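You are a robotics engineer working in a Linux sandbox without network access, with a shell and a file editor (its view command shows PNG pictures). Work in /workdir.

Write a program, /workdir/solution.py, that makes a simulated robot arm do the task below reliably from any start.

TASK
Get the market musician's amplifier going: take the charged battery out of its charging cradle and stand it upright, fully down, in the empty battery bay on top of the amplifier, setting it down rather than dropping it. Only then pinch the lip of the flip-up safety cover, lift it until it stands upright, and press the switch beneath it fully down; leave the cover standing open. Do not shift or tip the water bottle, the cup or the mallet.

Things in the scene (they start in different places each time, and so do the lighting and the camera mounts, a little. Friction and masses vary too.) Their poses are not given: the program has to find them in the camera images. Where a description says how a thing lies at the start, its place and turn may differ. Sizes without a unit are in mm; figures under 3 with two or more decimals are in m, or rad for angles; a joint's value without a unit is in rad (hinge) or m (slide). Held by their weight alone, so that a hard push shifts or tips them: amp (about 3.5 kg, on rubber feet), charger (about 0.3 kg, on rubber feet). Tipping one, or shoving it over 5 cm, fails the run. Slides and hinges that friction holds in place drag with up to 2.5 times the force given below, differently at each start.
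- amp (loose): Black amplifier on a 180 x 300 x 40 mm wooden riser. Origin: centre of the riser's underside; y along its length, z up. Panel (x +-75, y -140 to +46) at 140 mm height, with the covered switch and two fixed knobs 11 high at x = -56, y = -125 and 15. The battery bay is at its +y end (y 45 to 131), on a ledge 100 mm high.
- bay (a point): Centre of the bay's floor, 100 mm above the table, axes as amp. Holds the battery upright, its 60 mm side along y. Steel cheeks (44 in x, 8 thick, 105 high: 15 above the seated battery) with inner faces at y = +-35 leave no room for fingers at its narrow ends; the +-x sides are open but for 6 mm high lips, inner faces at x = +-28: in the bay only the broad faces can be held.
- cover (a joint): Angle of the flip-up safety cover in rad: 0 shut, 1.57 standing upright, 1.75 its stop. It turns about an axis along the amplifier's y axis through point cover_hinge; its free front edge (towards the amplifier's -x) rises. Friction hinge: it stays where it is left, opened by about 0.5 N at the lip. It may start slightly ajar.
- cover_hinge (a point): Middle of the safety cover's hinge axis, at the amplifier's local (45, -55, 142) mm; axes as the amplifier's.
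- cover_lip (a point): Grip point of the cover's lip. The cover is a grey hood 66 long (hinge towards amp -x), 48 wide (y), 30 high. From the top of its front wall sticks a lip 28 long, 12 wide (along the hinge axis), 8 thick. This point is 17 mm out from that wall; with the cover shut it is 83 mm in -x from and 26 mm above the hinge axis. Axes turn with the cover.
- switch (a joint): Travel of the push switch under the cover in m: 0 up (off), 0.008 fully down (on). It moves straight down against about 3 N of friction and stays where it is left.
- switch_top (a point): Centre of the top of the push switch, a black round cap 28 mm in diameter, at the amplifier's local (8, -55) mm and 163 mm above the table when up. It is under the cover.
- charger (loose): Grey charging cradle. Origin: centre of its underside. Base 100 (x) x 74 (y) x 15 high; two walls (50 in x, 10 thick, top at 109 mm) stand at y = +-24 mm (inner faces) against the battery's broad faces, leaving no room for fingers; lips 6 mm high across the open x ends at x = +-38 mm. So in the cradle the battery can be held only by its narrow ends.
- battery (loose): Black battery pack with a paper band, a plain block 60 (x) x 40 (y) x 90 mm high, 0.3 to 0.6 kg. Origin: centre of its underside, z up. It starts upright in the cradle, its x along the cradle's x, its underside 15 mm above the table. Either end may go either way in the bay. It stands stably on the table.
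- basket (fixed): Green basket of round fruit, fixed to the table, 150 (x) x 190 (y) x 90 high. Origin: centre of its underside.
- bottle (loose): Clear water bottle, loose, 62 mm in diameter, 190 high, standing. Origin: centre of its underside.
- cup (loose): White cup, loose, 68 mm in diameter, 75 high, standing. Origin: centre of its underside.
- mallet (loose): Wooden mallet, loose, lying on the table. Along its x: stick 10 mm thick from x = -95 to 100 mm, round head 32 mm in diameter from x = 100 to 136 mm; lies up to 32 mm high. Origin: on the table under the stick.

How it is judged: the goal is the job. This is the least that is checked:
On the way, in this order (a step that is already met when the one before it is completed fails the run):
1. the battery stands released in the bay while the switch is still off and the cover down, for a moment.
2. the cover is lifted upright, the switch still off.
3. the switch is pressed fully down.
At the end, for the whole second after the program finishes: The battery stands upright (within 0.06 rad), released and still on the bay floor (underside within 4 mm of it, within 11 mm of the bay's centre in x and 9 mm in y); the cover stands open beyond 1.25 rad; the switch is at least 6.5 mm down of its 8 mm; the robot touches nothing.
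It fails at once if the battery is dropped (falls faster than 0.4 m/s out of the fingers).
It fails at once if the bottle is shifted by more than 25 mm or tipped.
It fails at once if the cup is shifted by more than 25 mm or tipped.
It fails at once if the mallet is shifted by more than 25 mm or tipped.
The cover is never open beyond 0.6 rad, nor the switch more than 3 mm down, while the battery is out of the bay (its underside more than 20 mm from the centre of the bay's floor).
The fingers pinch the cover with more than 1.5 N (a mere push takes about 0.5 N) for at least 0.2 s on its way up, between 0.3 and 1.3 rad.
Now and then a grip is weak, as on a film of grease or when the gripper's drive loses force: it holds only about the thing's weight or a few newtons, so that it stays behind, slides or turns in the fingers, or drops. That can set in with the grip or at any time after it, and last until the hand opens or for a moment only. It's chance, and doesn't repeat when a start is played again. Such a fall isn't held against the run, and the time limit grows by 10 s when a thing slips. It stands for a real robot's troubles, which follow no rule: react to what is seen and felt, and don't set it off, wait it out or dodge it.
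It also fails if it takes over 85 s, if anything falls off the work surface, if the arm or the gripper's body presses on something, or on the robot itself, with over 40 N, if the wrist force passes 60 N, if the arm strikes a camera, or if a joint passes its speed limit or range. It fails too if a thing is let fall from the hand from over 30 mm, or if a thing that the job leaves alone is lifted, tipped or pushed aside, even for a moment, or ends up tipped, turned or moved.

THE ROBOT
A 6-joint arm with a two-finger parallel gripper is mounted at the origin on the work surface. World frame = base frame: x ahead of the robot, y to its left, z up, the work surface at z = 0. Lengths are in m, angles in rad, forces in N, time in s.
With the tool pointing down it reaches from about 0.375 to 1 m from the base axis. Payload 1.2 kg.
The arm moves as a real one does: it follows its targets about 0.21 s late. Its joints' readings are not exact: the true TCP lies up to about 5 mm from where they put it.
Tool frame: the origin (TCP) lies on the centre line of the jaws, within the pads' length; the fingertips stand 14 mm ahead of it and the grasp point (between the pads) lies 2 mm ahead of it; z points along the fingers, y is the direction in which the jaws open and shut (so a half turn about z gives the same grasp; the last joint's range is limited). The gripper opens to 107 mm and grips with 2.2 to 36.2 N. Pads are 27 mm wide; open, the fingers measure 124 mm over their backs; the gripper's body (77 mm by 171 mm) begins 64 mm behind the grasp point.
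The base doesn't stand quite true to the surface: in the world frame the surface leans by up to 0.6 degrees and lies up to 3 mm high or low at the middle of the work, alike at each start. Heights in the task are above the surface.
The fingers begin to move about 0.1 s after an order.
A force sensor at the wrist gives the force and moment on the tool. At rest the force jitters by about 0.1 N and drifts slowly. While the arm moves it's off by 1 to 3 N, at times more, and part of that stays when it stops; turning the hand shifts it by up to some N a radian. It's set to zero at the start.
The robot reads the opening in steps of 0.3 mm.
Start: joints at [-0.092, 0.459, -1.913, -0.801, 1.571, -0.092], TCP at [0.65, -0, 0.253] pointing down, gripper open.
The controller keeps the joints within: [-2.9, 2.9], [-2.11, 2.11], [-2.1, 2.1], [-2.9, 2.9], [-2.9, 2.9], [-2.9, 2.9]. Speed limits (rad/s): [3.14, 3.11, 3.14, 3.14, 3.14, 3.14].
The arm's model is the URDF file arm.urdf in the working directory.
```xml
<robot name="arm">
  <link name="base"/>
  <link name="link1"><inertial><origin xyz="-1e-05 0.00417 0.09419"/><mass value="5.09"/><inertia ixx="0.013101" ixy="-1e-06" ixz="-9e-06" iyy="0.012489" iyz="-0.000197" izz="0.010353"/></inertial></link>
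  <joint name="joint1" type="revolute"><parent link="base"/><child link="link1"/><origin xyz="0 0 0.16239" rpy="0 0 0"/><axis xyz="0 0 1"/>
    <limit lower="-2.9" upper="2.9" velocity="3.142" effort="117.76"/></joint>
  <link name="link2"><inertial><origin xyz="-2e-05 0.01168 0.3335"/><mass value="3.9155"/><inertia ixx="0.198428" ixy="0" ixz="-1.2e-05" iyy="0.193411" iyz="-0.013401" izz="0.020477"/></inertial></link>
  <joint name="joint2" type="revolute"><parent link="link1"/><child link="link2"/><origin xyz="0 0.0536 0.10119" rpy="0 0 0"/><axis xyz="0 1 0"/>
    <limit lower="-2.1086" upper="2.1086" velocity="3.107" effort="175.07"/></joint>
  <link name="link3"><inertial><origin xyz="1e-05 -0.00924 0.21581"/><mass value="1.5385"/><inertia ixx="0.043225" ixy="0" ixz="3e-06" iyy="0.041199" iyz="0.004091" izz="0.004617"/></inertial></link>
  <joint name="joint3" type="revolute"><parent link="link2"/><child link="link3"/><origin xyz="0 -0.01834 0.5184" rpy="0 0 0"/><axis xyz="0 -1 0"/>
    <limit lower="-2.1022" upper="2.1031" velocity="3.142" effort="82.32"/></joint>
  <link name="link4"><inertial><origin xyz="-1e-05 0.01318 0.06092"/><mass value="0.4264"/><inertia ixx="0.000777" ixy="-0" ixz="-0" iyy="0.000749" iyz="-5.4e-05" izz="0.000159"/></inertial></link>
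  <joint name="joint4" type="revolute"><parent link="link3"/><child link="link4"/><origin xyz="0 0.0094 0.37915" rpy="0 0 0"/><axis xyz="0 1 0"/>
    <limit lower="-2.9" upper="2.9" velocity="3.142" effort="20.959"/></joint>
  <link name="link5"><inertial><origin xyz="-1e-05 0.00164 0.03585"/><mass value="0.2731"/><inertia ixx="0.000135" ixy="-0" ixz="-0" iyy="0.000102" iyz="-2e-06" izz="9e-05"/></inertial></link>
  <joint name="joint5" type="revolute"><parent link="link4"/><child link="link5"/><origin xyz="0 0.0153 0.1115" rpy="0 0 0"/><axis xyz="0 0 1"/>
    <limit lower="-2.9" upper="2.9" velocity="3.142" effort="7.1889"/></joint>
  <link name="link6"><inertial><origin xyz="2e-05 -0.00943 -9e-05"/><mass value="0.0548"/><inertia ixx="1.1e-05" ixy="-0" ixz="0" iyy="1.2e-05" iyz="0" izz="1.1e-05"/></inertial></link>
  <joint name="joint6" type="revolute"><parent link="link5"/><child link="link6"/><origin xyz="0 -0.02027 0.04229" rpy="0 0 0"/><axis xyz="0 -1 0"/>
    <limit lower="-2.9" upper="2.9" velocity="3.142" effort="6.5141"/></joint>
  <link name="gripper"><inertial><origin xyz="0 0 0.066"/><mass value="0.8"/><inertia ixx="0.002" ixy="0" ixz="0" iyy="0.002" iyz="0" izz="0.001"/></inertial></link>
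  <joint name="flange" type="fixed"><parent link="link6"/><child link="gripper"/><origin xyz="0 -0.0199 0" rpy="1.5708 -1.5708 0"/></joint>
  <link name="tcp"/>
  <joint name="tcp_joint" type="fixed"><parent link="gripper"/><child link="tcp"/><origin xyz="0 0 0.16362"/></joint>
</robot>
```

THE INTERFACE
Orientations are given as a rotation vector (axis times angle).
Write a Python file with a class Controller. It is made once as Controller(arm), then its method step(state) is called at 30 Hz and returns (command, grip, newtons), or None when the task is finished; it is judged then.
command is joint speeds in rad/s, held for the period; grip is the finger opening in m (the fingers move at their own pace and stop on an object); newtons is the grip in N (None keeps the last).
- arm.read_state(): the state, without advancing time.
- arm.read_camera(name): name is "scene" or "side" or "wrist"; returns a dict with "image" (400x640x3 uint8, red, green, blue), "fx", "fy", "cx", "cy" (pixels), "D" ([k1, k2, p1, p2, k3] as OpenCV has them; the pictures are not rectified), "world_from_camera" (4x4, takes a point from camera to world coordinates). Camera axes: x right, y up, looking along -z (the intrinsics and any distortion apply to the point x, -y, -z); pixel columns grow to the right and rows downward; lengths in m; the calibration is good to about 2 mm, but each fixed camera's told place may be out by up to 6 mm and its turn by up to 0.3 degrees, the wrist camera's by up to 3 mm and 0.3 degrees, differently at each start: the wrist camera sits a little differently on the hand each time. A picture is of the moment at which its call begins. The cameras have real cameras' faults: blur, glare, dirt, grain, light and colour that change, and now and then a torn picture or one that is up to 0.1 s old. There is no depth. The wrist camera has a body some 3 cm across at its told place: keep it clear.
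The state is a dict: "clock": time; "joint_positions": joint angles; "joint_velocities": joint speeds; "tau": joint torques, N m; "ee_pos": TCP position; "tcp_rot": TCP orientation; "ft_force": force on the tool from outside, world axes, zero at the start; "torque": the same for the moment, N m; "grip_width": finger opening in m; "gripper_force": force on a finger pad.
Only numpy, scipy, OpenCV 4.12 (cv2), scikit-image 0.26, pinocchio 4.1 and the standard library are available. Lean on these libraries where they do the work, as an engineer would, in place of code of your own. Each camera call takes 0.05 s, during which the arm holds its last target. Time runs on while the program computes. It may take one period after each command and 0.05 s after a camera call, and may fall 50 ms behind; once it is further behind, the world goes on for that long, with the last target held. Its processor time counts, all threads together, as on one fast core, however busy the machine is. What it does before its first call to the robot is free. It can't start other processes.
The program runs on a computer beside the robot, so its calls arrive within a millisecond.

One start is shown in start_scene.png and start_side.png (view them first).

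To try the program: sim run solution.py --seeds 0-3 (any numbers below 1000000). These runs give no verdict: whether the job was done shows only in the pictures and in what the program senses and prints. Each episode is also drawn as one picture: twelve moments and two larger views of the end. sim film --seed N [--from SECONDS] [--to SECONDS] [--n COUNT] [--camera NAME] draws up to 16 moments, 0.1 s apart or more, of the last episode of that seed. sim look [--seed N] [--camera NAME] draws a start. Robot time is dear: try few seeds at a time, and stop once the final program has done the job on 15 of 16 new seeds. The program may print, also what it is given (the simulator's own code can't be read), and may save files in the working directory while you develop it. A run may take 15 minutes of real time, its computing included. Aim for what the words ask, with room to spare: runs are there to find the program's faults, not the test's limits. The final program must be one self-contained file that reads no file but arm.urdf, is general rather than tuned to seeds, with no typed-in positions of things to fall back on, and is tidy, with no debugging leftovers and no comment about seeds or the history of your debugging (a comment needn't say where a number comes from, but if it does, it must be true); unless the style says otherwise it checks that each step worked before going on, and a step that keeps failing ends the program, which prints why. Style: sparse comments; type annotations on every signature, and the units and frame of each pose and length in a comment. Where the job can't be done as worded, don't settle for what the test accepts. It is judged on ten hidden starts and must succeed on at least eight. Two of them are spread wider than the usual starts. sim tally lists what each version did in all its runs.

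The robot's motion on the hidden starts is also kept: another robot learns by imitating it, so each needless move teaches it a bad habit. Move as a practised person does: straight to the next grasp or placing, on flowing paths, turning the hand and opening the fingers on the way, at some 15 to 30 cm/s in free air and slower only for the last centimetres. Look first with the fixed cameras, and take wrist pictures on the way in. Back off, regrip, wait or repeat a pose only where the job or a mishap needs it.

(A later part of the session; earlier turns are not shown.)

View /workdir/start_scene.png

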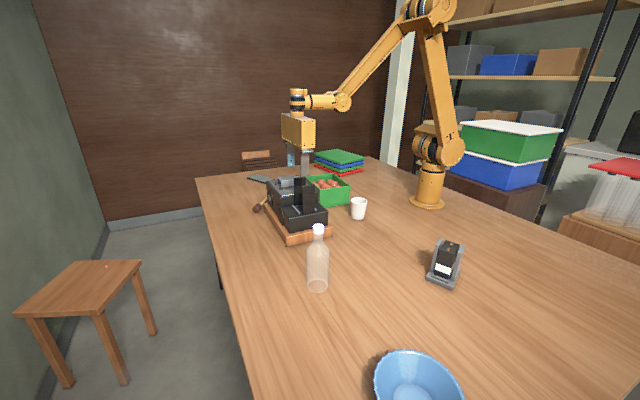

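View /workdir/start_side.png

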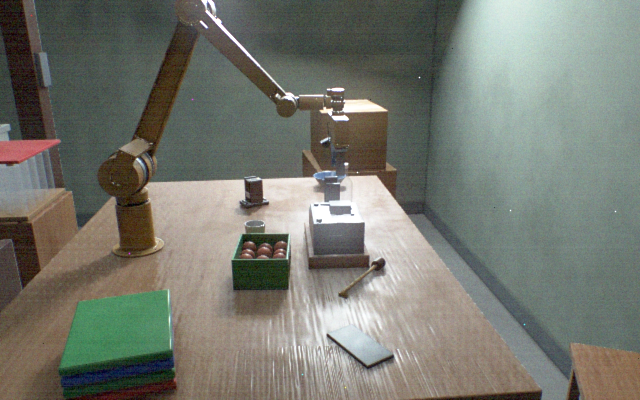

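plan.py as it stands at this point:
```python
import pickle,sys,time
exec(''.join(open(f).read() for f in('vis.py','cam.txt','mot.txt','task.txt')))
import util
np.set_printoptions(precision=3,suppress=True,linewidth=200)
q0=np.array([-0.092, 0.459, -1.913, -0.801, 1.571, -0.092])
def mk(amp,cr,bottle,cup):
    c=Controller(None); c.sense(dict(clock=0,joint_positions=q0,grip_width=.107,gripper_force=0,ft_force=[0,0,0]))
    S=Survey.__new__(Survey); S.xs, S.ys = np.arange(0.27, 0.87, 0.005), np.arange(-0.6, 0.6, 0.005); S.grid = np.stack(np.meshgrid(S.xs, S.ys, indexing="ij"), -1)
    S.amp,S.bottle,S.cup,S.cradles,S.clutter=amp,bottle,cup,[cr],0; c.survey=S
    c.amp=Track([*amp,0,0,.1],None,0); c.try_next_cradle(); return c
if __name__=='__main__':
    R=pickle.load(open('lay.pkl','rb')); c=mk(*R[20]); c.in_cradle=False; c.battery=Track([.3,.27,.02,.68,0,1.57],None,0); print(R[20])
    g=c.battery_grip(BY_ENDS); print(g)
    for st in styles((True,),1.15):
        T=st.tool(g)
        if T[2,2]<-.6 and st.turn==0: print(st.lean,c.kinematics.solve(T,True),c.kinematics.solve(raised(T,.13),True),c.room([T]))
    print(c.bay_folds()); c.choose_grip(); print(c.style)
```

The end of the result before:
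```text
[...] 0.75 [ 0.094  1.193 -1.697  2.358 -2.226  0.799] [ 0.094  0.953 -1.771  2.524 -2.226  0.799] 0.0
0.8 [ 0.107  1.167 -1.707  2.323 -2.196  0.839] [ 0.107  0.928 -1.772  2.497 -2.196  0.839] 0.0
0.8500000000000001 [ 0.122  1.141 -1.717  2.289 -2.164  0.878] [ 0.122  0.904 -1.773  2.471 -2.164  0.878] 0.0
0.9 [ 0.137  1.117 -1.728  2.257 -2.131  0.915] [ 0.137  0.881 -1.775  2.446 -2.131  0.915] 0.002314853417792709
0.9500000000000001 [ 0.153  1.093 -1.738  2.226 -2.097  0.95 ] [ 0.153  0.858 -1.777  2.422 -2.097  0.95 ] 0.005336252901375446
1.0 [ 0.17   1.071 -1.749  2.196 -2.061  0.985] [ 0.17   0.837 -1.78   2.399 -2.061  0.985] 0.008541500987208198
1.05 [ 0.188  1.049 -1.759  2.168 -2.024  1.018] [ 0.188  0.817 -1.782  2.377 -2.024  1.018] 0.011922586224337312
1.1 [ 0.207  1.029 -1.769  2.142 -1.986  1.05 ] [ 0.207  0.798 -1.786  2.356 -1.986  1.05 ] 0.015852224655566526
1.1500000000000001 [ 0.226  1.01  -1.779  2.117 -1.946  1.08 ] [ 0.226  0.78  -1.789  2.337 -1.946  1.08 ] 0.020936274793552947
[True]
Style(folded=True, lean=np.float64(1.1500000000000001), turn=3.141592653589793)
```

```bash
cd /workdir; cat > mock.py <<'E'
from plan import *
import io,contextlib,plan
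from multiprocessing import Pool
BC=np.array(list(itertools.product((-.03,0,.03),(-.02,0,.02),(0,.09))))
def layout(rng):
    while True:
        amp=np.array([rng.uniform(.50,.71),rng.uniform(-.17,.17),0,rng.uniform(-.42,.42)]); sg=rng.choice([-1,1])
        cr=np.array([rng.uniform(.34,.68),sg*rng.uniform(.22,.52),rng.uniform(-1.1,1.1)])
        b=np.array([rng.uniform(.56,.8),rng.choice([-1,1])*rng.uniform(.22,.45)]); u=np.array([rng.uniform(.33,.5),rng.uniform(-.16,.16)]); A=frame(*amp)
        d=lambda p: box_distance(p[:2],A,(.09,.15))
        if d(cr)>.08 and d(b)>.06 and d(u)>.045 and np.linalg.norm(b-cr[:2])>.135 and np.linalg.norm(u-cr[:2])>.13 and np.hypot(*cr[:2])>.42: return amp,cr,b,u
def go(seed):
    lay=layout(np.random.default_rng(seed)) if seed>=40 else pickle.load(open('lay.pkl','rb'))[seed]; lay[0][2]=0; c=mk(*lay)
    def seen(t): t.fits+=[t.params]*2; c.last_picture=c.clock
    c.look_around=lambda:None; c.look_at_cradle=lambda:seen(c.cradle); c.look_at_battery=lambda:seen(c.battery); c.look_at_held=lambda:(seen(c.held),[])
    c.look_at_amp=lambda *a:seen(c.amp); c.look_at_panel=lambda *a:seen(c.amp); c.picture=lambda:(None,None)
    def cs(f): c.battery=Track([*f[:3,3],np.arctan2(f[1,0],f[0,0]),0,0],None,0)
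    c.check_seat=cs
    q=q0.copy(); a=q0.copy(); tgt=q0.copy(); w=.107; F=0; pf=0; t=0; worst={}; out=io.StringIO(); flips=0; path=0; tilt=0; prev=None
    with contextlib.redirect_stdout(out):
        while t<60:
            r=c.step(dict(clock=t,joint_positions=q,grip_width=w,gripper_force=pf,ft_force=[0,0,F]))
            if r is None: break
            g=c.script; N=[]
            while g is not None: N.append(g.__name__); g=g.gi_yieldfrom
            tgt=tgt+r[0]/30; a=a+(tgt-a)*.25; f0=q[4]<0; q=q+(a-q)*.25; flips+=f0!=(q[4]<0); t+=1/30
            size=.012 if 'open_cover' in N and('pinch' in N or 'swing_cover' in N) else 0 if 'open_cover' in N or 'press_switch' in N else .06 if c.hold is BY_ENDS else .04
            w=max(w+np.clip(r[1]-w,-.006,.006),size if r[1]==0 else 0); pf=r[2] if r[1]==0 and w<=size+1e-6 and size else 0
            F=0; ph=next(n for n in N[::-1] if n in('fetch','stand_on_table','take_by_faces','seat_in_bay','open_cover','press_switch','find_battery'))
            P=HAND_POINTS.copy(); m=(P[:,2]>0); P[m,1]=np.sign(P[m,1])*(w/2+.009); pts=apply(c.tool,P)
            if ph in('stand_on_table','seat_in_bay') and pf:
                B=c.held_pose(); F=max(0,(.1 if ph=='seat_in_bay' and B[2,3]<.11 and np.linalg.norm((B-c.amp_pose@BAY)[:2,3])<.02 else 0)-B[2,3])*8000*('lower' in N); tilt=max(tilt,np.arccos(min(1,B[2,2])))
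                if 'carry' in N and (ph=='seat_in_bay' or np.linalg.norm(B[:2,3]-lay[1][:2])>.005): worst['bat']=min(worst.get('bat',1),c.survey.clearance(apply(B,BC),c.cradle.params))
            if ph=='press_switch': F=max(0,.155-apply(c.tool,[[.0127,0,.014],[-.0127,0,.014]])[:,2].min())*8000
            if ph in('seat_in_bay','open_cover','press_switch') or (ph=='fetch' and 'approach' not in N) or ph=='stand_on_table' and 'carry' in N: pts=pts[~m]
            worst[ph]=min(worst.get(ph,1),c.survey.clearance(pts,c.cradle.params))
    k=min(worst,key=worst.get) if worst else ''
    return seed,out.getvalue().strip()[:70],round(t,1),flips,k,round(float(worst.get(k,0)),3),round(float(tilt),2),lay
if __name__=='__main__':
    R=Pool(4).map(go,range(int(sys.argv[1])))
    for r in R:
        if not r[1].startswith('Done') or r[5]<.006 or r[6]>.15: print(*r[:7],r[7][0],r[7][1],r[7][2])
    print(np.bincount([r[3] for r in R[:40]]),np.bincount([r[3] for r in R]),np.mean([r[2] for r in R]))
E
time OMP_NUM_THREADS=1 python mock.py 300
```

```text
0 Done: the battery is in the bay, the cover stands open and the switch  20.8 0 bat 0.0 0.0 [ 0.657  0.123  0.    -0.102] [ 0.601 -0.39  -0.415] [0.715 0.335]
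1 Done: the battery is in the bay, the cover stands open and the switch  21.1 1 bat 0.0 0.0 [0.576 0.023 0.    0.242] [ 0.484  0.42  -0.011] [0.74  0.355]
2 Done: the battery is in the bay, the cover stands open and the switch  21.0 0 bat 0.0 0.0 [ 0.665  0.071  0.    -0.248] [ 0.457 -0.324 -0.335] [0.74  0.295]
3 Done: the battery is in the bay, the cover stands open and the switch  21.3 1 bat 0.001 0.0 [ 0.616 -0.116  0.    -0.011] [ 0.538 -0.428 -0.174] [ 0.735 -0.335]
4 Done: the battery is in the bay, the cover stands open and the switch  20.6 0 bat 0.0 0.0 [ 0.668 -0.068  0.    -0.261] [ 0.613 -0.344 -0.14 ] [0.74 0.24]
5 Done: the battery is in the bay, the cover stands open and the switch  21.2 1 bat 0.0 0.05 [ 0.584  0.076  0.    -0.138] [ 0.405  0.401 -0.484] [ 0.72  -0.335]
6 Done: the battery is in the bay, the cover stands open and the switch  19.6 0 bat 0.0 0.0 [ 0.623 -0.06   0.    -0.08 ] [ 0.647  0.298 -0.01 ] [0.56 0.39]
7 Done: the battery is in the bay, the cover stands open and the switch  21.2 0 bat 0.0 0.0 [ 0.669  0.013  0.    -0.166] [ 0.43  -0.374 -0.118] [0.735 0.27 ]
8 Done: the battery is in the bay, the cover stands open and the switch  21.4 1 bat 0.001 0.0 [0.532 0.153 0.    0.167] [0.515 0.386 0.222] [0.71 0.31]
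9 Done: the battery is in the bay, the cover stands open and the switch  20.0 0 bat 0.0 0.0 [ 0.674  0.052  0.    -0.258] [ 0.414  0.279 -0.671] [ 0.705 -0.275]
10 Done: the battery is in the bay, the cover stands open and the switch  21.4 0 bat 0.0 0.0 [ 0.652  0.016  0.    -0.209] [ 0.4   -0.381 -0.075] [0.705 0.295]
11 Done: the battery is in the bay, the cover stands open and the switch  21.5 1 bat 0.0 0.0 [ 0.556 -0.035  0.    -0.284] [ 0.368  0.415 -0.483] [0.675 0.28 ]
12 Done: the battery is in the bay, the cover stands open and the switch  21.4 1 bat 0.0 0.03 [ 0.588 -0.029  0.    -0.244] [ 0.416 -0.291 -0.437] [0.745 0.29 ]
13 Done: the battery is in the bay, the cover stands open and the switch  20.3 0 bat 0.0 0.0 [ 0.676  0.073  0.    -0.14 ] [ 0.57  -0.346 -0.831] [0.71 0.32]
14 Done: the battery is in the bay, the cover stands open and the switch  20.2 0 bat 0.0 0.0 [0.656 0.001 0.    0.213] [0.456 0.384 0.009] [ 0.72  -0.325]
15 Done: the battery is in the bay, the cover stands open and the switch  20.0 0 bat 0.0 0.0 [ 0.641  0.13   0.    -0.277] [ 0.418  0.261 -0.433] [0.705 0.335]
16 Done: the battery is in the bay, the cover stands open and the switch  21.4 1 bat 0.001 0.0 [ 0.548  0.047  0.    -0.093] [ 0.574 -0.243 -0.721] [0.72 0.27]
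17 Done: the battery is in the bay, the cover stands open and the switch  21.6 0 bat 0.0 0.0 [0.643 0.042 0.    0.079] [ 0.5   -0.408 -0.314] [ 0.655 -0.32 ]
18 Done: the battery is in the bay, the cover stands open and the switch  23.8 1 bat 0.0 0.06 [ 0.568  0.09   0.    -0.271] [ 0.563  0.437 -0.185] [0.685 0.335]
19 Done: the battery is in the bay, the cover stands open and the switch  20.2 0 bat 0.0 0.0 [ 0.647 -0.065  0.    -0.265] [0.509 0.349 0.256] [ 0.725 -0.325]
20 Done: the battery is in the bay, the cover stands open and the switch  21.4 1 bat 0.001 0.0 [0.564 0.061 0.    0.008] [0.524 0.369 0.248] [0.67  0.285]
21 Done: the battery is in the bay, the cover stands open and the switch  19.8 0 bat 0.0 0.0 [ 0.607  0.037  0.    -0.242] [ 0.466  0.307 -0.739] [ 0.715 -0.31 ]
22 Done: the battery is in the bay, the cover stands open and the switch  19.7 0 bat 0.0 0.0 [0.653 0.017 0.    0.097] [ 0.459  0.292 -0.015] [ 0.73  -0.315]
23 Done: the battery is in the bay, the cover stands open and the switch  21.1 0 bat 0.0 0.0 [ 0.627 -0.079  0.    -0.237] [ 0.431 -0.431 -0.42 ] [0.695 0.335]
24 Done: the battery is in the bay, the cover stands open and the switch  24.2 1 bat 0.0 0.06 [ 0.579 -0.087  0.     0.006] [ 0.556 -0.408 -0.632] [0.72 0.28]
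25 Done: the battery is in the bay, the cover stands open and the switch  20.8 0 bat 0.0 0.0 [ 0.653 -0.067  0.    -0.074] [ 0.48  -0.453  0.517] [0.7   0.265]
26 Done: the battery is in the bay, the cover stands open and the switch  21.1 1 bat 0.0 0.0 [ 0.603 -0.076  0.     0.12 ] [ 0.549  0.348 -0.533] [ 0.745 -0.305]
27 Done: the battery is in the bay, the cover stands open and the switch  21.4 0 bat 0.0 0.0 [ 0.613 -0.002  0.    -0.113] [ 0.41  -0.414 -0.517] [0.725 0.29 ]
28 Done: the battery is in the bay, the cover stands open and the switch  21.4 1 bat 0.001 0.0 [ 0.567  0.089  0.    -0.28 ] [ 0.595 -0.323  0.889] [ 0.725 -0.295]
29 Done: the battery is in the bay, the cover stands open and the switch  21.6 0 bat 0.0 0.0 [ 0.661  0.081  0.    -0.149] [ 0.443 -0.469 -0.043] [0.735 0.31 ]
30 Done: the battery is in the bay, the cover stands open and the switch  21.3 1 bat 0.0 0.0 [0.542 0.026 0.    0.06 ] [ 0.45   0.276 -0.754] [ 0.74 -0.34]
31 Done: the battery is in the bay, the cover stands open and the switch  21.0 1 bat 0.001 0.0 [ 0.589 -0.101  0.     0.062] [ 0.42  -0.327  0.003] [ 0.69  -0.325]
32 Done: the battery is in the bay, the cover stands open and the switch  21.9 1 bat 0.001 0.0 [ 0.572  0.015  0.    -0.088] [0.505 0.494 0.237] [0.66 0.31]
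33 Done: the battery is in the bay, the cover stands open and the switch  21.7 1 bat 0.0 0.0 [ 0.622 -0.136  0.     0.131] [ 0.533  0.415 -0.237] [ 0.67 -0.36]
34 Stopped: no grip reaches both the battery and the bay. 0 0  0.0 0.0 [ 0.6   -0.005  0.     0.088] [0.409 0.356 0.736] [0.69  0.265]
35 Done: the battery is in the bay, the cover stands open and the switch  21.6 1 bat 0.0 0.0 [ 0.544 -0.122  0.     0.252] [0.492 0.375 0.46 ] [ 0.71  -0.335]
36 Done: the battery is in the bay, the cover stands open and the switch  21.4 1 bat 0.001 0.0 [ 0.567  0.015  0.    -0.057] [ 0.57  -0.254  0.447] [ 0.675 -0.37 ]
37 Done: the battery is in the bay, the cover stands open and the switch  21.5 0 bat 0.0 0.0 [0.639 0.078 0.    0.115] [ 0.427 -0.359 -0.251] [0.76  0.295]
38 Done: the battery is in the bay, the cover stands open and the switch  21.4 1 bat 0.001 0.0 [0.537 0.051 0.    0.088] [0.531 0.399 0.377] [0.69 0.24]
39 Done: the battery is in the bay, the cover stands open and the switch  20.0 0 bat 0.0 0.0 [ 0.589  0.099  0.    -0.105] [ 0.609  0.36  -0.192] [ 0.6   -0.455]
40 Done: the battery is in the bay, the cover stands open and the switch  21.9 0 bat 0.001 0.0 [0.653 0.066 0.    0.371] [ 0.575 -0.497 -0.053] [ 0.641 -0.358]
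41 Done: the battery is in the bay, the cover stands open and the switch  21.0 0 bat 0.0 0.0 [ 0.681 -0.055  0.    -0.059] [ 0.672 -0.498 -0.971] [0.744 0.256]
42 Done: the battery is in the bay, the cover stands open and the switch  21.5 0 bat 0.0 0.0 [ 0.663 -0.021  0.     0.301] [ 0.372 -0.513  0.575] [0.749 0.249]
43 Done: the battery is in the bay, the cover stands open and the switch  25.6 2 bat 0.0 0.0 [ 0.687 -0.075  0.    -0.186] [0.341 0.313 0.994] [ 0.761 -0.343]
44 Done: the battery is in the bay, the cover stands open and the switch  21.6 1 bat 0.0 0.0 [ 0.526 -0.082  0.    -0.079] [ 0.395 -0.477 -0.741] [0.641 0.376]
45 Done: the battery is in the bay, the cover stands open and the switch  24.3 1 bat 0.0 0.08 [0.62  0.01  0.    0.221] [0.513 0.454 0.651] [0.703 0.314]
46 Done: the battery is in the bay, the cover stands open and the switch  20.9 0 bat 0.0 0.0 [ 0.708 -0.001  0.     0.185] [ 0.428 -0.272  0.099] [ 0.668 -0.264]
47 Done: the battery is in the bay, the cover stands open and the switch  20.4 0 bat 0.0 0.0 [0.667 0.018 0.    0.27 ] [ 0.487 -0.313  0.472] [0.777 0.265]
48 Done: the battery is in the bay, the cover stands open and the switch  21.9 1 bat 0.001 0.08 [0.581 0.033 0.    0.012] [ 0.562 -0.479  0.198] [0.687 0.397]
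49 Done: the battery is in the bay, the cover stands open and the switch  21.8 1 bat 0.0 0.0 [0.537 0.09  0.    0.018] [ 0.524 -0.406 -0.166] [0.724 0.286]
50 Done: the battery is in the bay, the cover stands open and the switch  23.3 1 bat 0.001 0.09 [ 0.583 -0.058  0.    -0.315] [0.675 0.394 0.863] [ 0.564 -0.358]
51 Done: the battery is in the bay, the cover stands open and the switch  19.1 0 bat 0.0 0.0 [ 0.666 -0.118  0.     0.209] [ 0.677  0.283 -0.197] [ 0.786 -0.353]
52 Done: the battery is in the bay, the cover stands open and the switch  20.6 0 bat 0.0 0.0 [0.629 0.025 0.    0.016] [ 0.527  0.511 -0.224] [ 0.564 -0.276]
53 Done: the battery is in the bay, the cover stands open and the switch  20.6 0 bat 0.0 0.0 [ 0.706  0.081  0.    -0.383] [ 0.553 -0.362  0.373] [0.706 0.338]
54 Done: the battery is in the bay, the cover stands open and the switch  20.8 0 bat 0.0 0.0 [ 0.649 -0.121  0.    -0.274] [ 0.471 -0.467  0.977] [0.61  0.373]
55 Done: the battery is in the bay, the cover stands open and the switch  20.4 0 bat 0.0 0.0 [ 0.675  0.126  0.    -0.237] [0.508 0.446 0.449] [ 0.787 -0.236]
56 Done: the battery is in the bay, the cover stands open and the switch  22.0 1 bat 0.0 0.0 [ 0.652 -0.164  0.     0.404] [0.525 0.291 0.235] [0.646 0.355]
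57 Done: the battery is in the bay, the cover stands open and the switch  19.3 0 bat 0.0 0.0 [ 0.644 -0.011  0.     0.287] [ 0.474  0.267 -0.156] [ 0.734 -0.287]
58 Done: the battery is in the bay, the cover stands open and the switch  23.8 1 bat 0.001 0.05 [ 0.557  0.153  0.    -0.066] [0.53  0.503 0.846] [ 0.668 -0.268]
59 Done: the battery is in the bay, the cover stands open and the switch  21.4 1 bat 0.0 0.0 [ 0.648 -0.133  0.     0.005] [ 0.375 -0.293 -0.858] [0.643 0.301]
60 Done: the battery is in the bay, the cover stands open and the switch  21.6 1 bat 0.001 0.03 [ 0.568 -0.161  0.    -0.374] [0.634 0.385 1.03 ] [0.798 0.31 ]
61 Done: the battery is in the bay, the cover stands open and the switch  21.4 1 bat 0.0 0.07 [0.579 0.092 0.    0.144] [0.487 0.519 1.096] [0.787 0.264]
62 Done: the battery is in the bay, the cover stands open and the switch  21.5 0 bat 0.0 0.0 [0.628 0.084 0.    0.236] [ 0.576 -0.498  0.03 ] [ 0.77 -0.41]
63 Done: the battery is in the bay, the cover stands open and the switch  21.4 1 bat 0.0 0.0 [ 0.602 -0.108  0.    -0.105] [ 0.45   0.372 -0.929] [ 0.747 -0.308]
64 Done: the battery is in the bay, the cover stands open and the switch  20.6 0 bat 0.0 0.0 [ 0.617  0.066  0.    -0.38 ] [ 0.53  -0.371  0.625] [0.725 0.35 ]
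65 Done: the battery is in the bay, the cover stands open and the switch  21.3 1 bat 0.001 0.0 [ 0.51   0.006  0.    -0.105] [ 0.66   0.398 -0.487] [ 0.57  -0.253]
66 Done: the battery is in the bay, the cover stands open and the switch  20.7 0 bat 0.0 0.0 [ 0.694  0.066  0.    -0.359] [ 0.501  0.475 -0.874] [0.665 0.326]
67 Done: the battery is in the bay, the cover stands open and the switch  21.5 1 bat 0.0 0.0 [ 0.584 -0.063  0.    -0.293] [ 0.362 -0.257 -0.079] [0.56  0.267]
68 Done: the battery is in the bay, the cover stands open and the switch  25.1 2 bat 0.0 0.0 [0.657 0.152 0.    0.037] [0.341 0.346 0.158] [ 0.715 -0.432]
69 Done: the battery is in the bay, the cover stands open and the switch  20.2 0 bat 0.001 0.0 [0.648 0.157 0.    0.186] [0.655 0.467 0.4  ] [ 0.736 -0.236]
70 Done: the battery is in the bay, the cover stands open and the switch  23.7 1 bat 0.0 0.07 [ 0.58   0.076  0.    -0.149] [ 0.592 -0.357 -0.643] [0.561 0.4  ]
71 Done: the battery is in the bay, the cover stands open and the switch  21.3 1 bat 0.0 0.0 [0.553 0.009 0.    0.219] [ 0.409 -0.234  0.051] [0.608 0.356]
72 Done: the battery is in the bay, the cover stands open and the switch  20.7 0 bat 0.0 0.0 [ 0.66   0.019  0.    -0.369] [ 0.506  0.509 -0.236] [ 0.605 -0.319]
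73 Done: the battery is in the bay, the cover stands open and the switch  21.3 0 bat 0.0 0.0 [0.695 0.11  0.    0.412] [ 0.489 -0.436  0.415] [ 0.785 -0.345]
74 Done: the battery is in the bay, the cover stands open and the switch  19.8 0 bat 0.0 0.0 [0.688 0.007 0.    0.148] [ 0.532  0.377 -1.091] [0.74  0.443]
75 Done: the battery is in the bay, the cover stands open and the switch  21.6 1 bat 0.001 0.09 [ 0.545 -0.118  0.     0.138] [ 0.657 -0.445  0.939] [0.787 0.419]
76 Done: the battery is in the bay, the cover stands open and the switch  21.5 1 bat 0.0 0.01 [ 0.619  0.004  0.    -0.229] [ 0.429 -0.225 -0.552] [ 0.755 -0.293]
77 Done: the battery is in the bay, the cover stands open and the switch  25.2 2 bat 0.0 0.0 [ 0.665  0.017  0.    -0.215] [0.448 0.337 0.663] [ 0.582 -0.306]
78 Done: the battery is in the bay, the cover stands open and the switch  21.5 0 bat 0.0 0.0 [0.588 0.141 0.    0.015] [ 0.467 -0.391 -0.265] [0.638 0.354]
79 Done: the battery is in the bay, the cover stands open and the switch  22.5 0 bat 0.0 0.0 [ 0.63  -0.132  0.    -0.385] [0.359 0.483 0.743] [0.626 0.437]
80 Done: the battery is in the bay, the cover stands open and the switch  21.2 1 bat 0.001 0.0 [ 0.563  0.037  0.    -0.174] [0.442 0.382 0.182] [0.717 0.392]
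81 Done: the battery is in the bay, the cover stands open and the switch  21.1 1 bat 0.001 0.0 [ 0.591 -0.098  0.     0.346] [ 0.491 -0.371 -0.076] [0.583 0.284]
82 Done: the battery is in the bay, the cover stands open and the switch  21.4 0 bat 0.0 0.0 [ 0.71   0.121  0.    -0.237] [ 0.479  0.502 -0.607] [0.633 0.439]
83 Done: the battery is in the bay, the cover stands open and the switch  21.0 0 bat 0.0 0.0 [ 0.619  0.066  0.    -0.085] [ 0.485 -0.404  0.854] [0.691 0.441]
84 Done: the battery is in the bay, the cover stands open and the switch  21.1 1 bat 0.001 0.0 [ 0.573 -0.083  0.     0.196] [ 0.415 -0.33  -0.325] [ 0.614 -0.446]
85 Done: the battery is in the bay, the cover stands open and the switch  20.8 0 bat 0.0 0.0 [ 0.631 -0.097  0.     0.021] [0.468 0.451 0.795] [ 0.701 -0.446]
86 Done: the battery is in the bay, the cover stands open and the switch  21.0 1 bat 0.0 0.0 [ 0.576 -0.115  0.    -0.292] [0.52  0.307 1.056] [ 0.718 -0.388]
87 Done: the battery is in the bay, the cover stands open and the switch  20.0 0 bat 0.0 0.0 [ 0.62   0.096  0.    -0.275] [0.486 0.277 0.086] [ 0.681 -0.388]
88 Done: the battery is in the bay, the cover stands open and the switch  20.7 0 bat 0.0 0.0 [ 0.642  0.038  0.    -0.243] [0.433 0.494 0.111] [0.792 0.292]
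89 Done: the battery is in the bay, the cover stands open and the switch  21.5 0 bat 0.0 0.0 [0.621 0.092 0.    0.194] [ 0.524 -0.49   0.612] [ 0.719 -0.288]
90 Done: the battery is in the bay, the cover stands open and the switch  21.3 1 bat 0.001 0.0 [0.578 0.062 0.    0.016] [ 0.577 -0.258  0.44 ] [ 0.766 -0.316]
91 Done: the battery is in the bay, the cover stands open and the switch  21.5 1 bat 0.001 0.07 [0.559 0.139 0.    0.268] [ 0.624  0.491 -0.475] [ 0.774 -0.312]
92 Done: the battery is in the bay, the cover stands open and the switch  21.8 1 bat 0.0 0.0 [ 0.626 -0.144  0.    -0.126] [ 0.353 -0.477 -1.023] [ 0.561 -0.366]
93 Done: the battery is in the bay, the cover stands open and the switch  20.1 0 bat 0.0 0.0 [ 0.707  0.015  0.    -0.034] [ 0.565 -0.237  1.038] [ 0.666 -0.396]
94 Done: the battery is in the bay, the cover stands open and the switch  20.0 0 bat 0.0 0.0 [ 0.67   0.127  0.    -0.302] [ 0.458  0.374 -0.746] [ 0.601 -0.297]
< truncated lines 96-208 >
... 0.495] [ 0.589 -0.342]
208 Done: the battery is in the bay, the cover stands open and the switch  21.1 0 bat 0.0 0.0 [ 0.7    0.062  0.    -0.246] [ 0.655 -0.457  0.768] [0.787 0.282]
209 Done: the battery is in the bay, the cover stands open and the switch  21.6 1 bat 0.0 0.0 [0.56  0.029 0.    0.157] [0.387 0.442 0.569] [ 0.73  -0.245]
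210 Done: the battery is in the bay, the cover stands open and the switch  20.8 0 bat 0.0 0.0 [ 0.652  0.062  0.    -0.071] [ 0.345  0.39  -0.195] [0.671 0.406]
211 Done: the battery is in the bay, the cover stands open and the switch  24.3 1 bat 0.0 0.07 [ 0.594 -0.042  0.    -0.244] [0.45  0.519 0.945] [0.695 0.244]
212 Done: the battery is in the bay, the cover stands open and the switch  21.0 1 bat 0.0 0.0 [ 0.62  -0.07   0.    -0.015] [ 0.399 -0.262  1.089] [0.712 0.275]
213 Done: the battery is in the bay, the cover stands open and the switch  21.8 0 bat 0.0 0.0 [ 0.637  0.07   0.    -0.08 ] [ 0.475 -0.471  0.762] [ 0.581 -0.281]
214 Done: the battery is in the bay, the cover stands open and the switch  22.0 0 bat 0.0 0.0 [ 0.662 -0.008  0.     0.216] [ 0.355 -0.485 -0.473] [ 0.785 -0.41 ]
215 Done: the battery is in the bay, the cover stands open and the switch  19.4 0 bat 0.0 0.0 [ 0.691 -0.154  0.     0.415] [ 0.518  0.243 -0.099] [0.699 0.421]
216 Done: the battery is in the bay, the cover stands open and the switch  21.4 1 bat 0.001 0.0 [0.593 0.059 0.    0.095] [ 0.529 -0.262 -0.153] [0.683 0.438]
217 Done: the battery is in the bay, the cover stands open and the switch  20.5 0 bat 0.0 0.0 [0.68  0.077 0.    0.194] [0.456 0.492 0.382] [0.732 0.429]
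218 Done: the battery is in the bay, the cover stands open and the switch  20.9 0 bat 0.0 0.0 [0.706 0.033 0.    0.251] [ 0.394  0.298 -0.642] [0.589 0.388]
219 Done: the battery is in the bay, the cover stands open and the switch  20.8 0 bat 0.0 0.0 [ 0.644 -0.07   0.     0.262] [ 0.416 -0.465 -1.01 ] [0.601 0.386]
220 Done: the battery is in the bay, the cover stands open and the switch  20.6 0 bat 0.0 0.0 [ 0.687 -0.109  0.     0.333] [0.452 0.448 0.19 ] [0.794 0.415]
221 Done: the battery is in the bay, the cover stands open and the switch  21.6 1 bat 0.0 0.0 [ 0.596 -0.081  0.     0.338] [ 0.448 -0.483 -0.441] [0.608 0.243]
222 Done: the battery is in the bay, the cover stands open and the switch  20.0 0 bat 0.0 0.0 [0.71  0.148 0.    0.036] [ 0.538  0.43  -0.881] [ 0.573 -0.276]
223 Done: the battery is in the bay, the cover stands open and the switch  19.4 0 bat 0.0 0.0 [ 0.686 -0.031  0.     0.147] [ 0.577  0.281 -0.227] [ 0.716 -0.296]
224 Done: the battery is in the bay, the cover stands open and the switch  24.0 1 bat 0.0 0.07 [ 0.614 -0.084  0.     0.096] [ 0.609 -0.411 -0.537] [ 0.783 -0.3  ]
225 Done: the battery is in the bay, the cover stands open and the switch  21.3 1 bat 0.001 0.0 [0.573 0.016 0.    0.31 ] [ 0.593 -0.34   0.714] [0.594 0.296]
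226 Done: the battery is in the bay, the cover stands open and the switch  19.6 0 bat 0.0 0.0 [ 0.704  0.039  0.    -0.072] [ 0.603  0.362 -0.811] [ 0.674 -0.321]
227 Done: the battery is in the bay, the cover stands open and the switch  19.6 0 bat 0.0 0.0 [ 0.604 -0.003  0.    -0.275] [ 0.63   0.324 -0.978] [ 0.793 -0.249]
228 Done: the battery is in the bay, the cover stands open and the switch  20.6 0 bat 0.0 0.0 [ 0.639 -0.017  0.     0.001] [ 0.595 -0.315 -0.22 ] [ 0.791 -0.245]
229 Done: the battery is in the bay, the cover stands open and the switch  21.1 0 bat 0.0 0.0 [ 0.674  0.015  0.    -0.028] [ 0.673 -0.481  0.687] [0.573 0.427]
230 Done: the battery is in the bay, the cover stands open and the switch  21.0 0 bat 0.0 0.0 [ 0.619 -0.083  0.    -0.199] [ 0.584  0.515 -0.15 ] [ 0.8   -0.222]
231 Done: the battery is in the bay, the cover stands open and the switch  24.1 1 bat 0.001 0.08 [ 0.521 -0.128  0.    -0.1  ] [ 0.63  -0.498  0.177] [0.68 0.32]
232 Done: the battery is in the bay, the cover stands open and the switch  19.7 0 bat 0.0 0.0 [0.622 0.057 0.    0.043] [ 0.464  0.303 -0.338] [ 0.649 -0.34 ]
233 Done: the battery is in the bay, the cover stands open and the switch  20.8 1 bat 0.0 0.06 [ 0.56  -0.006  0.    -0.149] [0.468 0.259 0.732] [0.601 0.425]
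234 Done: the battery is in the bay, the cover stands open and the switch  20.6 0 bat 0.0 0.0 [ 0.668 -0.017  0.    -0.183] [0.511 0.448 0.783] [ 0.602 -0.324]
235 Done: the battery is in the bay, the cover stands open and the switch  21.0 1 bat 0.0 0.0 [ 0.509 -0.134  0.    -0.393] [ 0.502  0.291 -0.651] [0.695 0.348]
236 Done: the battery is in the bay, the cover stands open and the switch  20.5 0 bat 0.0 0.0 [ 0.674 -0.063  0.     0.353] [ 0.476  0.399 -0.857] [0.701 0.264]
237 Done: the battery is in the bay, the cover stands open and the switch  21.4 1 bat 0.0 0.0 [ 0.504 -0.15   0.    -0.173] [ 0.343  0.347 -0.226] [ 0.688 -0.272]
238 Done: the battery is in the bay, the cover stands open and the switch  21.8 1 bat 0.0 0.0 [0.559 0.169 0.    0.219] [ 0.554 -0.345  0.507] [0.748 0.28 ]
239 Done: the battery is in the bay, the cover stands open and the switch  21.0 1 bat 0.001 0.0 [ 0.503 -0.087  0.     0.18 ] [ 0.643  0.295 -0.33 ] [ 0.575 -0.436]
240 Done: the battery is in the bay, the cover stands open and the switch  20.8 0 bat 0.0 0.0 [ 0.671 -0.124  0.     0.376] [0.445 0.458 0.396] [ 0.777 -0.333]
241 Done: the battery is in the bay, the cover stands open and the switch  21.4 1 bat 0.001 0.0 [ 0.546 -0.049  0.     0.2  ] [ 0.416 -0.376 -0.941] [ 0.674 -0.319]
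242 Done: the battery is in the bay, the cover stands open and the switch  21.5 1 bat 0.0 0.0 [0.671 0.008 0.    0.418] [0.455 0.384 0.592] [ 0.74  -0.361]
243 Done: the battery is in the bay, the cover stands open and the switch  20.9 1 bat 0.0 0.01 [ 0.55  -0.021  0.    -0.171] [0.482 0.316 0.926] [ 0.592 -0.431]
244 Done: the battery is in the bay, the cover stands open and the switch  21.4 1 bat 0.0 0.0 [ 0.579 -0.033  0.     0.233] [0.436 0.373 0.485] [ 0.627 -0.322]
245 Done: the battery is in the bay, the cover stands open and the switch  21.0 1 bat 0.0 0.05 [ 0.586 -0.011  0.    -0.324] [0.505 0.368 0.774] [ 0.624 -0.274]
246 Done: the battery is in the bay, the cover stands open and the switch  19.2 0 bat 0.0 0.0 [ 0.631 -0.087  0.    -0.247] [ 0.613  0.226 -0.265] [0.743 0.347]
247 Done: the battery is in the bay, the cover stands open and the switch  21.1 1 bat 0.001 0.0 [0.602 0.11  0.    0.286] [ 0.415  0.356 -0.3  ] [ 0.616 -0.419]
248 Done: the battery is in the bay, the cover stands open and the switch  21.2 1 bat 0.001 0.0 [ 0.589 -0.114  0.     0.16 ] [ 0.433 -0.38  -0.306] [0.741 0.364]
249 Done: the battery is in the bay, the cover stands open and the switch  20.1 0 bat 0.001 0.0 [0.699 0.164 0.    0.367] [ 0.634  0.493 -1.07 ] [ 0.642 -0.261]
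250 Done: the battery is in the bay, the cover stands open and the switch  21.6 1 bat 0.0 0.0 [ 0.543  0.053  0.    -0.356] [ 0.348  0.468 -0.759] [ 0.688 -0.409]
251 Done: the battery is in the bay, the cover stands open and the switch  25.8 2 bat 0.0 0.0 [ 0.692 -0.034  0.    -0.409] [ 0.342 -0.302 -0.814] [ 0.687 -0.45 ]
252 Done: the battery is in the bay, the cover stands open and the switch  21.4 1 bat 0.0 0.0 [0.618 0.008 0.    0.257] [ 0.491 -0.388  0.578] [0.613 0.234]
253 Done: the battery is in the bay, the cover stands open and the switch  21.5 1 bat 0.0 0.02 [0.559 0.072 0.    0.197] [ 0.604 -0.364  0.351] [0.774 0.386]
254 Done: the battery is in the bay, the cover stands open and the switch  21.4 1 bat 0.001 0.0 [0.593 0.008 0.    0.209] [ 0.537 -0.363  0.863] [ 0.741 -0.377]
255 Done: the battery is in the bay, the cover stands open and the switch  20.1 0 bat 0.0 0.0 [ 0.67  -0.008  0.     0.234] [ 0.543  0.418 -0.8  ] [0.786 0.269]
256 Done: the battery is in the bay, the cover stands open and the switch  26.2 2 bat 0.0 0.0 [0.65  0.166 0.    0.416] [ 0.39  -0.324 -0.612] [ 0.79  -0.352]
257 Done: the battery is in the bay, the cover stands open and the switch  20.3 0 bat 0.0 0.0 [0.657 0.117 0.    0.043] [ 0.662 -0.323  1.084] [0.714 0.441]
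258 Done: the battery is in the bay, the cover stands open and the switch  21.4 1 bat 0.001 0.0 [ 0.532  0.122  0.    -0.411] [0.469 0.44  0.138] [ 0.562 -0.313]
259 Done: the battery is in the bay, the cover stands open and the switch  21.3 0 bat 0.0 0.0 [0.626 0.012 0.    0.117] [ 0.446 -0.473 -0.843] [0.719 0.343]
260 Done: the battery is in the bay, the cover stands open and the switch  20.9 0 bat 0.0 0.0 [0.696 0.065 0.    0.169] [ 0.521 -0.241  0.007] [ 0.696 -0.232]
261 Done: the battery is in the bay, the cover stands open and the switch  24.4 1 bat 0.0 0.04 [0.572 0.023 0.    0.324] [ 0.597 -0.45  -0.359] [ 0.731 -0.421]
262 Done: the battery is in the bay, the cover stands open and the switch  20.2 0 bat 0.0 0.0 [ 0.669 -0.005  0.     0.134] [ 0.618  0.35  -0.667] [0.784 0.328]
263 Done: the battery is in the bay, the cover stands open and the switch  20.9 1 bat 0.0 0.0 [ 0.571 -0.13   0.    -0.356] [ 0.45   0.267 -0.209] [0.66  0.429]
264 Done: the battery is in the bay, the cover stands open and the switch  19.6 0 bat 0.0 0.0 [ 0.685 -0.062  0.     0.227] [0.673 0.371 0.215] [ 0.641 -0.33 ]
265 Done: the battery is in the bay, the cover stands open and the switch  20.8 0 bat 0.0 0.0 [ 0.704  0.042  0.    -0.01 ] [ 0.448 -0.353  0.773] [0.756 0.397]
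266 Done: the battery is in the bay, the cover stands open and the switch  21.9 1 bat 0.0 0.0 [0.517 0.142 0.    0.016] [ 0.418 -0.373  0.313] [0.687 0.38 ]
267 Done: the battery is in the bay, the cover stands open and the switch  21.5 1 bat 0.001 0.0 [ 0.621 -0.039  0.     0.269] [ 0.522 -0.449  0.108] [ 0.783 -0.286]
268 Done: the battery is in the bay, the cover stands open and the switch  20.4 0 bat 0.0 0.0 [0.702 0.008 0.    0.347] [ 0.638 -0.434  0.125] [0.601 0.274]
269 Done: the battery is in the bay, the cover stands open and the switch  22.0 1 bat 0.0 0.0 [ 0.565 -0.018  0.    -0.217] [ 0.381 -0.478 -0.627] [0.692 0.403]
270 Done: the battery is in the bay, the cover stands open and the switch  20.9 1 bat 0.0 0.0 [ 0.582  0.115  0.    -0.014] [0.386 0.272 0.545] [ 0.633 -0.24 ]
271 Done: the battery is in the bay, the cover stands open and the switch  20.1 0 bat 0.0 0.0 [0.664 0.118 0.    0.086] [ 0.406  0.373 -0.414] [ 0.627 -0.238]
272 Done: the battery is in the bay, the cover stands open and the switch  22.0 1 bat 0.0 0.0 [ 0.591 -0.049  0.     0.129] [ 0.422  0.506 -0.327] [0.796 0.382]
273 Done: the battery is in the bay, the cover stands open and the switch  20.3 0 bat 0.0 0.0 [0.695 0.13  0.    0.03 ] [ 0.413  0.414 -0.034] [ 0.594 -0.281]
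274 Done: the battery is in the bay, the cover stands open and the switch  20.5 0 bat 0.0 0.0 [ 0.705 -0.092  0.    -0.032] [ 0.534 -0.415 -0.994] [0.731 0.236]
275 Done: the battery is in the bay, the cover stands open and the switch  20.2 0 bat 0.001 0.0 [ 0.694  0.101  0.    -0.394] [ 0.641  0.459 -0.118] [ 0.625 -0.253]
276 Done: the battery is in the bay, the cover stands open and the switch  20.9 0 bat 0.0 0.0 [ 0.673 -0.15   0.    -0.165] [ 0.389  0.315 -0.121] [0.789 0.354]
277 Done: the battery is in the bay, the cover stands open and the switch  20.6 0 bat 0.0 0.0 [ 0.664  0.019  0.    -0.079] [ 0.39   0.407 -0.044] [ 0.611 -0.327]
278 Done: the battery is in the bay, the cover stands open and the switch  21.5 0 bat 0.0 0.0 [ 0.647 -0.126  0.    -0.184] [0.432 0.514 0.53 ] [0.789 0.428]
279 Done: the battery is in the bay, the cover stands open and the switch  21.7 1 bat 0.0 0.0 [ 0.511  0.12   0.    -0.335] [ 0.404 -0.315 -0.16 ] [ 0.561 -0.29 ]
280 Done: the battery is in the bay, the cover stands open and the switch  21.4 1 bat 0.0 0.01 [ 0.571 -0.144  0.    -0.273] [ 0.566  0.35  -0.187] [0.761 0.268]
281 Done: the battery is in the bay, the cover stands open and the switch  20.7 0 bat 0.0 0.0 [ 0.593  0.138  0.    -0.228] [0.462 0.426 0.77 ] [ 0.573 -0.262]
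282 Done: the battery is in the bay, the cover stands open and the switch  21.4 1 bat 0.0 0.0 [ 0.631 -0.11   0.     0.187] [ 0.38  -0.447 -0.82 ] [0.681 0.402]
283 Done: the battery is in the bay, the cover stands open and the switch  20.9 0 bat 0.0 0.0 [ 0.629 -0.01   0.    -0.278] [ 0.497 -0.338  0.175] [ 0.599 -0.223]
284 Done: the battery is in the bay, the cover stands open and the switch  20.4 0 bat 0.0 0.0 [ 0.632 -0.164  0.     0.088] [ 0.462 -0.398  0.346] [0.69  0.438]
285 Done: the battery is in the bay, the cover stands open and the switch  20.8 0 bat 0.0 0.0 [ 0.704 -0.031  0.    -0.018] [ 0.453 -0.278  0.876] [ 0.689 -0.382]
286 Done: the battery is in the bay, the cover stands open and the switch  20.3 0 bat 0.0 0.0 [ 0.59   0.093  0.    -0.352] [ 0.555  0.479 -0.245] [ 0.622 -0.394]
287 Done: the battery is in the bay, the cover stands open and the switch  21.4 1 bat 0.0 0.0 [0.632 0.113 0.    0.181] [ 0.376 -0.222 -0.59 ] [0.762 0.312]
288 Done: the battery is in the bay, the cover stands open and the switch  20.7 1 bat 0.0 0.0 [ 0.654 -0.046  0.     0.35 ] [ 0.402  0.252 -0.267] [0.629 0.367]
289 Done: the battery is in the bay, the cover stands open and the switch  21.2 1 bat 0.001 0.02 [ 0.642 -0.143  0.     0.406] [ 0.595 -0.46   0.911] [0.647 0.427]
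290 Done: the battery is in the bay, the cover stands open and the switch  21.0 1 bat 0.0 0.0 [ 0.561  0.142  0.    -0.198] [ 0.351  0.33  -0.984] [0.672 0.44 ]
291 Done: the battery is in the bay, the cover stands open and the switch  21.3 0 bat 0.0 0.0 [ 0.606 -0.041  0.    -0.164] [ 0.433 -0.325  0.158] [ 0.647 -0.309]
292 Done: the battery is in the bay, the cover stands open and the switch  21.0 0 bat 0.0 0.0 [0.689 0.013 0.    0.035] [ 0.422 -0.365  0.656] [0.588 0.437]
293 Done: the battery is in the bay, the cover stands open and the switch  21.0 0 bat 0.0 0.0 [ 0.628 -0.093  0.    -0.046] [ 0.495 -0.397 -0.678] [0.666 0.376]
294 Done: the battery is in the bay, the cover stands open and the switch  20.9 0 bat 0.0 0.0 [0.636 0.012 0.    0.117] [0.456 0.398 0.577] [ 0.64  -0.405]
295 Done: the battery is in the bay, the cover stands open and the switch  21.0 1 bat 0.0 0.0 [ 0.678 -0.022  0.     0.402] [0.429 0.275 0.851] [ 0.65  -0.269]
296 Done: the battery is in the bay, the cover stands open and the switch  20.9 0 bat 0.0 0.0 [ 0.64  -0.001  0.    -0.188] [ 0.484 -0.333  0.596] [ 0.707 -0.281]
297 Done: the battery is in the bay, the cover stands open and the switch  21.5 1 bat 0.0 0.0 [ 0.524 -0.029  0.    -0.34 ] [ 0.347 -0.347 -0.315] [0.614 0.242]
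298 Done: the battery is in the bay, the cover stands open and the switch  20.8 0 bat 0.0 0.0 [ 0.609  0.042  0.    -0.037] [ 0.526 -0.403 -0.974] [0.635 0.364]
299 Done: the battery is in the bay, the cover stands open and the switch  20.4 0 bat 0.0 0.0 [ 0.65  -0.04   0.    -0.396] [ 0.556 -0.372 -0.968] [0.602 0.45 ]
[21 19] [162 126  12] 21.245333333333335

real	0m45.668s
user	2m46.899s
sys	0m0.627s
```

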